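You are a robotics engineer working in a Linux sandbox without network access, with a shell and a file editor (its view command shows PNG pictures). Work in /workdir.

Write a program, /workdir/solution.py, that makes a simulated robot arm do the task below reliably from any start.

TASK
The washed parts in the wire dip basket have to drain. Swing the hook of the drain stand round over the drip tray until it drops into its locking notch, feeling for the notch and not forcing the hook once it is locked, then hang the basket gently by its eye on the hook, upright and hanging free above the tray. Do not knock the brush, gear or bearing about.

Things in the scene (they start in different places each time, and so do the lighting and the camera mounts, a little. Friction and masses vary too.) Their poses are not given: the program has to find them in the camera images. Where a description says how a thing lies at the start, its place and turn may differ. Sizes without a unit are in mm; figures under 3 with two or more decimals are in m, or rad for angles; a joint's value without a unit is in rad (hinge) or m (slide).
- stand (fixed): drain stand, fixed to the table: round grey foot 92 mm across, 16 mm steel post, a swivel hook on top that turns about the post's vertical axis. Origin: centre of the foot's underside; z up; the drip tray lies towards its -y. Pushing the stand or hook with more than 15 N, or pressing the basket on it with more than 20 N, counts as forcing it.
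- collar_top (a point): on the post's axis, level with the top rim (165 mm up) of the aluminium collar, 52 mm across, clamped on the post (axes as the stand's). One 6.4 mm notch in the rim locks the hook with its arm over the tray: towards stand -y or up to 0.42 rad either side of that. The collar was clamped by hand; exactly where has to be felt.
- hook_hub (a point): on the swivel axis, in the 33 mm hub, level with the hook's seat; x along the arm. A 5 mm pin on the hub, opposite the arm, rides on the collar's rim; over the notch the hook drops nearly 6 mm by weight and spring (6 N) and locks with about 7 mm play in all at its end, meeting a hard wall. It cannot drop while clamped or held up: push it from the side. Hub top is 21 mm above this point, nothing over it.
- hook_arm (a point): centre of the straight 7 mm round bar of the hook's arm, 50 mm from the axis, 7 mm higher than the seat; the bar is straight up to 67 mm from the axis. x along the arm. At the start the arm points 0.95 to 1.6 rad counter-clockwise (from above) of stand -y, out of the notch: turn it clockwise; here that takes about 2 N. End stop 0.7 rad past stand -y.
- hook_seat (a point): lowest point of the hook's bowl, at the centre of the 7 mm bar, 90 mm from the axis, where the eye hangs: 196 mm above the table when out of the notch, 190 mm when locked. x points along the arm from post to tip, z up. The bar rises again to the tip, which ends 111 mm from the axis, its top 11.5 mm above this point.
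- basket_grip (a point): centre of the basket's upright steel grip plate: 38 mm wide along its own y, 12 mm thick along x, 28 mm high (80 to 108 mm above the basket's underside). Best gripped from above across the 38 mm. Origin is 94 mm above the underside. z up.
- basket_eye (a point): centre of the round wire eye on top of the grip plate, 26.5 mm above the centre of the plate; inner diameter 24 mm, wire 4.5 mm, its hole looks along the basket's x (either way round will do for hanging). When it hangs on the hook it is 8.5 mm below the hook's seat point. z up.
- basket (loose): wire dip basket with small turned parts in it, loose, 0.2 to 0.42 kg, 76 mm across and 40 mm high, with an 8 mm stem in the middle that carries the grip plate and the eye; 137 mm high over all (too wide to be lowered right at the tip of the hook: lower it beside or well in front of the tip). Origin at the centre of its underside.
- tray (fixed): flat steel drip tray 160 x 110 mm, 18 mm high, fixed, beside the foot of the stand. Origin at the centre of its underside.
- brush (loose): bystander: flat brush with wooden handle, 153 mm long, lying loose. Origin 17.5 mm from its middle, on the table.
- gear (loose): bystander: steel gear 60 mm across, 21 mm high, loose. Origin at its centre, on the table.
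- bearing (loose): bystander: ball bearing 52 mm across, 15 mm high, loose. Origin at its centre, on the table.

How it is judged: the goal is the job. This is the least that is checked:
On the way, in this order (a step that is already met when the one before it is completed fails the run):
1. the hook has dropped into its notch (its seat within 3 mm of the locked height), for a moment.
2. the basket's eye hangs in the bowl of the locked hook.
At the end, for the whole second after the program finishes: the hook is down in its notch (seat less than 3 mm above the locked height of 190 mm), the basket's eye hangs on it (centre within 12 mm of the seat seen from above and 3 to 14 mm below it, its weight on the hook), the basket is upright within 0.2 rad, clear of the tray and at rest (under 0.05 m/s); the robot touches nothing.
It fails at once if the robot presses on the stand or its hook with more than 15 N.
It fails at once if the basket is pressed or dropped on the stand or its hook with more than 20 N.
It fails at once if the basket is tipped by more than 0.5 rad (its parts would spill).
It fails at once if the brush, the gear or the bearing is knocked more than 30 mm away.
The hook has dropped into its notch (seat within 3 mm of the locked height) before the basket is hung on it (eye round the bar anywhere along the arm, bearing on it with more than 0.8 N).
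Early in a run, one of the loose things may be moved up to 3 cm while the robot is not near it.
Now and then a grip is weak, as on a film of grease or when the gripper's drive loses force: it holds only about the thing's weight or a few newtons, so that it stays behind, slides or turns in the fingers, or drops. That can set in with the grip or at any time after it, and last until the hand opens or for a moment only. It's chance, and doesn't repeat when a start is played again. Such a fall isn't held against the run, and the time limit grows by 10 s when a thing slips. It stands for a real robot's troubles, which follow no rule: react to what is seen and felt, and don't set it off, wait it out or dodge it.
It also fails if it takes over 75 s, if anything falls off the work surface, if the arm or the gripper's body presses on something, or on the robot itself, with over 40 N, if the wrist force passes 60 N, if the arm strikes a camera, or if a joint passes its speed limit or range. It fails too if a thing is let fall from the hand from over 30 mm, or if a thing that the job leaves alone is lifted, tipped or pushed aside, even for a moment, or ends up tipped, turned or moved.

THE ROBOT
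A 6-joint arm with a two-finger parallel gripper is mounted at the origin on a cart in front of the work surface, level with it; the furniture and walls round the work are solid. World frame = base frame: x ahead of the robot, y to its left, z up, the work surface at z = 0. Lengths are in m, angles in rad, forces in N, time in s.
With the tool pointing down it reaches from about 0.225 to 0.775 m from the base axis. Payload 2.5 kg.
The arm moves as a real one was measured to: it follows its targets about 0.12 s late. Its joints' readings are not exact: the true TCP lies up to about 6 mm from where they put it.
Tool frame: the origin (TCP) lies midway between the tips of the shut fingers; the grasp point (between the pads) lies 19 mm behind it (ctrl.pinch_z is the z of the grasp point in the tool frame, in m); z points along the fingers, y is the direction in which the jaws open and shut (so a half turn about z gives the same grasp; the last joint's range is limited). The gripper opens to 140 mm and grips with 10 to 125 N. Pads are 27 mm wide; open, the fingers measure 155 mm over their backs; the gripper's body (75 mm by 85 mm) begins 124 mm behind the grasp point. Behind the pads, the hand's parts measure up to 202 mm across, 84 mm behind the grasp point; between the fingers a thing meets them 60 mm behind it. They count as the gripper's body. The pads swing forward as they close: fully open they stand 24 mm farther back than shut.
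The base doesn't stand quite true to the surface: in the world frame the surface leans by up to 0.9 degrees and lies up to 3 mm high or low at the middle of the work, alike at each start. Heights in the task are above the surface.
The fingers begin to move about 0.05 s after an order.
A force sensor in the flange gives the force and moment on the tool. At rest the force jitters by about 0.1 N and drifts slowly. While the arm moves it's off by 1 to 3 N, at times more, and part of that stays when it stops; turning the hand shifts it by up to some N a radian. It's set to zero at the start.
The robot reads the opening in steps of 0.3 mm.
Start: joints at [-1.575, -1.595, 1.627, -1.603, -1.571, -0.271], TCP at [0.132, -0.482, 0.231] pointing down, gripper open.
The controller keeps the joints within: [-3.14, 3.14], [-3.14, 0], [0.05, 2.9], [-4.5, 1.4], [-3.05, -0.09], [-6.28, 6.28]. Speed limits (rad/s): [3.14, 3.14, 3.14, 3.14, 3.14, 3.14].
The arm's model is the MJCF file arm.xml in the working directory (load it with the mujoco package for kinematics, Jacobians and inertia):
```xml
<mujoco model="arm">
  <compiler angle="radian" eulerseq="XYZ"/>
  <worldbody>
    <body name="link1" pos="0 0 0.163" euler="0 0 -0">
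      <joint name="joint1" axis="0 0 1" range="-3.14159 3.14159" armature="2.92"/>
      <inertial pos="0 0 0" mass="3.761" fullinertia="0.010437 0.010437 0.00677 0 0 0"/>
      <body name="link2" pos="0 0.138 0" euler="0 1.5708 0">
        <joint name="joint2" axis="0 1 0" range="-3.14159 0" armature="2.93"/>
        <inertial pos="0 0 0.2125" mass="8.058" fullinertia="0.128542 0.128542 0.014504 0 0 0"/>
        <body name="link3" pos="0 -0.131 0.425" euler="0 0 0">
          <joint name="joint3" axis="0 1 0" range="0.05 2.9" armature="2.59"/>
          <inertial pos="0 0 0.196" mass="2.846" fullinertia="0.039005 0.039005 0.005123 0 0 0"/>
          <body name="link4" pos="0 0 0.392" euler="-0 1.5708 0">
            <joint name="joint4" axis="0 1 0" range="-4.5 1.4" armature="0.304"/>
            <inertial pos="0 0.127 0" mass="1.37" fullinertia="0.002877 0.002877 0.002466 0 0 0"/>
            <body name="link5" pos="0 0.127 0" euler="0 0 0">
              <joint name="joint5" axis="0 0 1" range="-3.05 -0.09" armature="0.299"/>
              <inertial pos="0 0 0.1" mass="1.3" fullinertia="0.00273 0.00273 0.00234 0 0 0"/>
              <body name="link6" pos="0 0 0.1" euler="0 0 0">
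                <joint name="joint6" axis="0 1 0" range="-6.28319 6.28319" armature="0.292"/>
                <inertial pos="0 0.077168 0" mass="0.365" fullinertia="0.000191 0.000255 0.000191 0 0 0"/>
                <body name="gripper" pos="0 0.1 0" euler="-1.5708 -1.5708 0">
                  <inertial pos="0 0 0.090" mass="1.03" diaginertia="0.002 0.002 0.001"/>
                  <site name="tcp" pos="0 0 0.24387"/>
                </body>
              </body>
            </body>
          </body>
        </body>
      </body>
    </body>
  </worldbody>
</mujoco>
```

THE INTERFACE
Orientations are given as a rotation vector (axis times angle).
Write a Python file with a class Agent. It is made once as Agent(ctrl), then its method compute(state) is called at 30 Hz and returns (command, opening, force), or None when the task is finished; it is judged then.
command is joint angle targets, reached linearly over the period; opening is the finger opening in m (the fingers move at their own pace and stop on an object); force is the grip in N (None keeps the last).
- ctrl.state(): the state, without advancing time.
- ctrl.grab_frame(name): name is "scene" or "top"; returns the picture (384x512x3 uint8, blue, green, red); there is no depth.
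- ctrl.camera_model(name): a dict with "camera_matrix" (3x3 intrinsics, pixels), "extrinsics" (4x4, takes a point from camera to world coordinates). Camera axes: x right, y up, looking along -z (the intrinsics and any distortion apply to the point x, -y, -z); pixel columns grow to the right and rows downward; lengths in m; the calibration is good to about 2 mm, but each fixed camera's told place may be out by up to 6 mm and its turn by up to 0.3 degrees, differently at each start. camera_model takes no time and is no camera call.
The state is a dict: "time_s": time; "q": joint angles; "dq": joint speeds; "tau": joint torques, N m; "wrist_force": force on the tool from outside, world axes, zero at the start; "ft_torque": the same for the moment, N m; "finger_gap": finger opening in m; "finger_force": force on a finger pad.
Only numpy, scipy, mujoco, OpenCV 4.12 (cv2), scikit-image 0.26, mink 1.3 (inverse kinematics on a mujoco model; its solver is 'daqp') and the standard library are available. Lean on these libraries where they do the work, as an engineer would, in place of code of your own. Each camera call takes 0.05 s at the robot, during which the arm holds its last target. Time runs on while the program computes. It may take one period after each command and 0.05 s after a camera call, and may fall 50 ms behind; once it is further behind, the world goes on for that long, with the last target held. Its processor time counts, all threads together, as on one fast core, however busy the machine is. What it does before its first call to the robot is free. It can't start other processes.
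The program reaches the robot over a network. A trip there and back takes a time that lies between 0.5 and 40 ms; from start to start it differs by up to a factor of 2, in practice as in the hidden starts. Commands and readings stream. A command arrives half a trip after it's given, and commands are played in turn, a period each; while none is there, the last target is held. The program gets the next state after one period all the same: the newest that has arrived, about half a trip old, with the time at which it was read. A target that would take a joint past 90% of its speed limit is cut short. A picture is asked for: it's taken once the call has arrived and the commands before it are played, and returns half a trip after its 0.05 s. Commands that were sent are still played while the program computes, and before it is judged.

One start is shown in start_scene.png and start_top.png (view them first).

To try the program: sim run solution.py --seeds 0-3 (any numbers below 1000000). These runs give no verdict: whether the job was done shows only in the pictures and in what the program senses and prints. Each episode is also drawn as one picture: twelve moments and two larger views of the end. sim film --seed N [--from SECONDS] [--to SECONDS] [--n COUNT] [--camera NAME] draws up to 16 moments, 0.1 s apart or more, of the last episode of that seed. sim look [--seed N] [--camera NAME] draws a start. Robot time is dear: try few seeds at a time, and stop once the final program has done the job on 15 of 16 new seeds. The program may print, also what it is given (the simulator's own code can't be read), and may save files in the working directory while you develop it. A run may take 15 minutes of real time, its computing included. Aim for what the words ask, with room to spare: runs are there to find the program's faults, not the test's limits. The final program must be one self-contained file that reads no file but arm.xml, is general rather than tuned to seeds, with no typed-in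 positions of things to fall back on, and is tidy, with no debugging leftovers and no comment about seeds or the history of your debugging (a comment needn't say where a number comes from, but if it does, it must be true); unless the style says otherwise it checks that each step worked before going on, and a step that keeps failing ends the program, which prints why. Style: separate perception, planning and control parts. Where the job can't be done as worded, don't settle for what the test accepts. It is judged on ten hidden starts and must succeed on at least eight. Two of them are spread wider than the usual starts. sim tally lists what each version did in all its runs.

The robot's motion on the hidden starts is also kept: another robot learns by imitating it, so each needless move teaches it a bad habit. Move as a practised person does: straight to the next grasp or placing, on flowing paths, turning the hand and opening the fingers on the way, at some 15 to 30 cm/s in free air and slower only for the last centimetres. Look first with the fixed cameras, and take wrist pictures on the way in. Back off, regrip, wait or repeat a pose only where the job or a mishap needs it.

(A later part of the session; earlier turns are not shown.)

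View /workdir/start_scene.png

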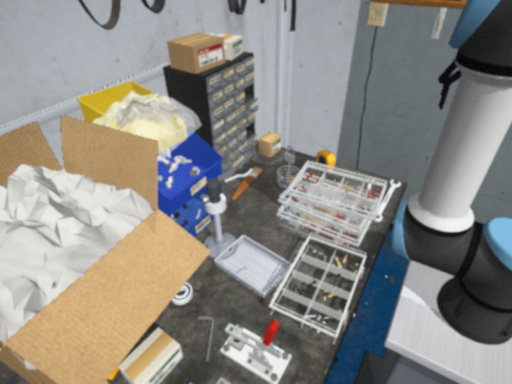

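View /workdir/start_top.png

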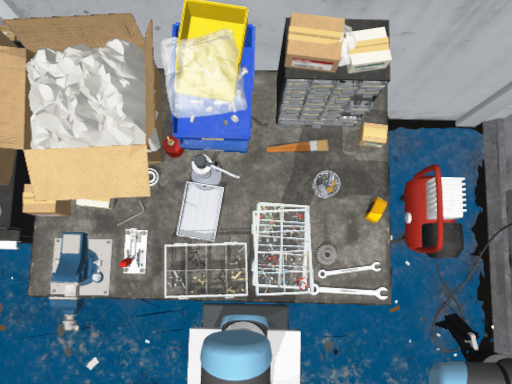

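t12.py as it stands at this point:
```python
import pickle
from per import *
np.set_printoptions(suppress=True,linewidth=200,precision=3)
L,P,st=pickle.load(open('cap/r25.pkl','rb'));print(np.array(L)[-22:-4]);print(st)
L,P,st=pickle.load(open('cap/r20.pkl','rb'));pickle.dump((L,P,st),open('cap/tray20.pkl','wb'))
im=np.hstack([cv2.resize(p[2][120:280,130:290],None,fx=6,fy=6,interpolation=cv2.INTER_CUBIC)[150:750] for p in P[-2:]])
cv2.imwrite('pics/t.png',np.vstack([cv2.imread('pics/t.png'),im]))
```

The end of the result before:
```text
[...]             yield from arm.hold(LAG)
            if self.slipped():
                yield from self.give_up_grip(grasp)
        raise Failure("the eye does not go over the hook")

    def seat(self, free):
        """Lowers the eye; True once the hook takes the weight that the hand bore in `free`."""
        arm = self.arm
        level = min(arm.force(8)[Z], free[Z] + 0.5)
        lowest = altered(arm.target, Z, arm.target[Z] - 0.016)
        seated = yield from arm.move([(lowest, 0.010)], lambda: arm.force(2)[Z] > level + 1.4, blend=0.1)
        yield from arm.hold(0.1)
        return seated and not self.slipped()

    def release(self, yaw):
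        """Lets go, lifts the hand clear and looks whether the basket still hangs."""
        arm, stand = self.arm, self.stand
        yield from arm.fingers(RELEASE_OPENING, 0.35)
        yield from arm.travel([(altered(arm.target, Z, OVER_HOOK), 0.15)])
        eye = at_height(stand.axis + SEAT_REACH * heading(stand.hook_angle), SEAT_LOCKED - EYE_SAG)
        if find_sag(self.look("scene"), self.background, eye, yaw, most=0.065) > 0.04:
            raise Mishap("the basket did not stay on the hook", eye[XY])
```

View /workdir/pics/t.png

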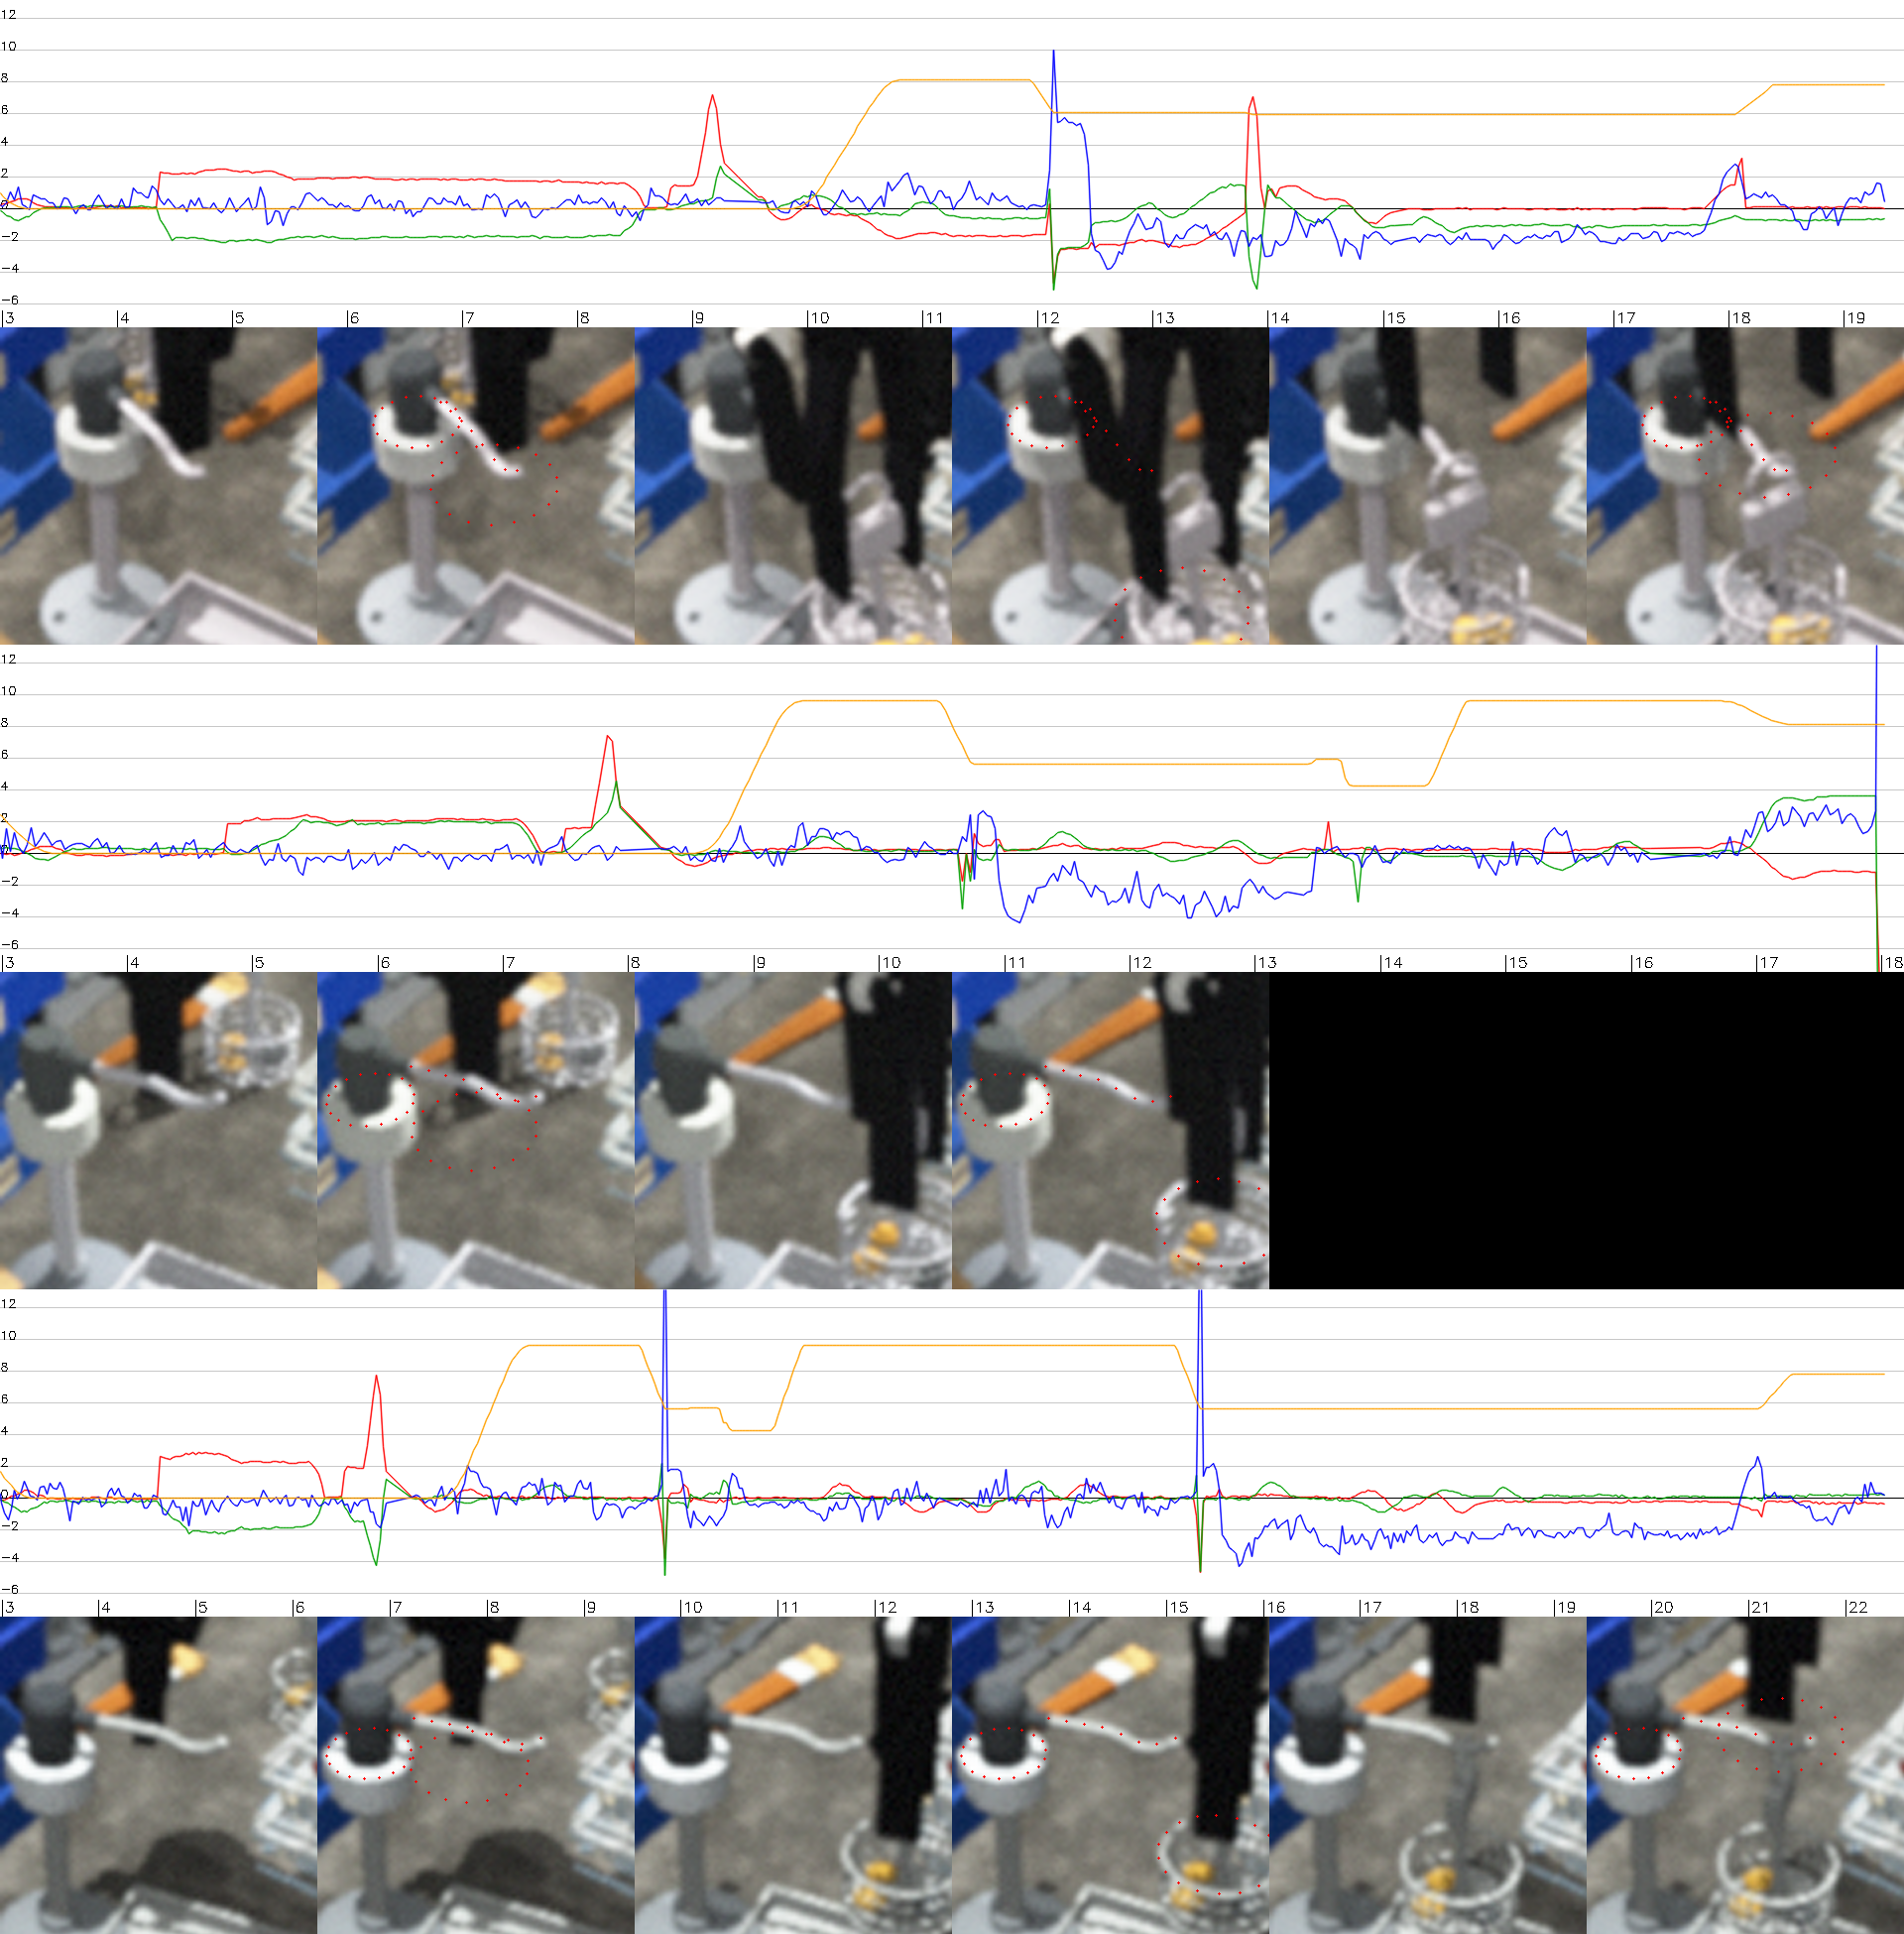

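```bash
cd /workdir; cat > t12.py <<'E'
import pickle
from per import *
np.set_printoptions(suppress=True,linewidth=200,precision=3)
L,P,st=pickle.load(open('cap/r25.pkl','rb'));L=np.array(L);v=View(*P[0][2:4],[.004,-.003]);S=find_stand(v);c=Clutter(v,S,find_rim(v)[0])
M=L[(L[:,0]>13.7)&(L[:,0]<14.3)];print(np.c_[M[:,[0,4,5,6,8,9,10,11,12,13]],c.room(M[:,8:10])-.038,room_from_stand(Stand(**st),M[:,8:10])])
L,P,st=pickle.load(open('cap/r20.pkl','rb'));print(np.array(L)[-7:],st)
E
python3 t12.py; sim film --seed 20 --from 17.7 --to 18.06 --n 4 --camera scene; cp $(ls -t pics/part* | head -1) pics/t.png
```

View /workdir/pics/t.png

```text
DBG stand [1.18 2.1 ]
DBG rim [0.7  0.39 0.36]
[[13.717 -1.031  0.08   0.084  0.565 -0.031  0.17  -0.904 -1.375 -3.04   0.035  0.043]
 [13.75  -0.995  0.08   0.079  0.56  -0.026  0.17  -0.822 -1.377 -2.177  0.03   0.039]
 [13.783 -0.961  0.08   0.074  0.556 -0.021  0.17  -0.691 -1.356 -1.43   0.025  0.034]
 [13.817 -0.928  0.08   0.07   0.551 -0.016  0.17  -0.579 -1.306 -1.491  0.021  0.03 ]
 [13.85  -0.895  0.08   0.065  0.546 -0.011  0.17   6.872  1.248 -2.386  0.017  0.027]
 [13.883 -0.863  0.08   0.061  0.542 -0.007  0.171  8.119  2.054 -1.856  0.015  0.024]
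 [13.917 -0.83   0.08   0.056  0.538 -0.002  0.171  7.269  2.603 -1.965  0.013  0.021]
 [13.95  -0.797  0.08   0.052  0.534  0.002  0.171  2.266  1.91  -1.666  0.011  0.018]
 [13.983 -0.762  0.08   0.047  0.53   0.006  0.17  -0.019 -0.012 -3.005  0.01   0.017]
 [14.017 -0.726  0.08   0.042  0.526  0.01   0.17   0.148 -1.81  -3.006  0.009  0.016]
 [14.05  -0.688  0.08   0.037  0.522  0.014  0.17   0.378 -1.556 -2.988  0.01   0.015]
 [14.083 -0.649  0.08   0.031  0.518  0.018  0.17   0.15  -0.982 -2.002  0.01   0.014]
 [14.117 -0.609  0.08   0.026  0.514  0.022  0.17   0.514 -1.384 -2.351  0.012  0.013]
 [14.15  -0.569  0.08   0.02   0.51   0.026  0.17   0.598 -1.267 -2.307  0.014  0.013]
 [14.183 -0.532  0.08   0.015  0.505  0.03   0.17   0.73  -1.203 -1.957  0.015  0.014]
 [14.217 -0.499  0.08   0.011  0.501  0.034  0.17   0.791 -1.169 -1.292  0.017  0.015]
 [14.25  -0.472  0.08   0.007  0.496  0.038  0.17   0.883 -1.083 -0.165  0.02   0.016]
 [14.283 -0.451  0.08   0.004  0.491  0.043  0.17   0.945 -1.024 -0.664  0.023  0.018]]
[[17.833  0.444  0.115  0.161 -3.198  0.48   0.08   0.054  0.432  0.117  0.186 -3.716  0.894  1.659  3.744 -3.064  0.054  0.   ]
 [17.867  0.447  0.115  0.156 -3.198  0.48   0.08   0.054  0.434  0.116  0.181 -3.688  0.828  1.197  4.434 -3.583  0.054  0.   ]
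 [17.9    0.449  0.115  0.152 -3.198  0.48   0.08   0.054  0.436  0.116  0.177 -3.668  0.839  1.364  3.385 -3.34   0.054  0.   ]
 [17.933  0.451  0.114  0.148 -3.198  0.48   0.08   0.054  0.439  0.116  0.172 -3.698  0.877  1.692  3.837 -3.634  0.054  0.   ]
 [17.967  0.454  0.114  0.143 -3.198  0.48   0.08   0.054  0.441  0.116  0.168 -3.696  0.871  2.681  3.69  -3.889  0.054  0.   ]
 [18.     0.456  0.114  0.139 -3.198  0.48   0.08   0.054  0.444  0.116  0.165 20.84  10.761 45.83  -0.668  4.341  0.054 20.307]
 [18.033  0.458  0.114  0.134 -3.198  0.48   0.08   0.054  0.449  0.116  0.164 35.444 15.823 67.186 -0.827  7.164  0.054 29.042]] {'axis': array([0.577, 0.13 ]), 'tray_angle': np.float64(3.181592653589793), 'hook_angle': np.float64(3.254738691957569)}
picture: /workdir/pics/part_1_20.png
```

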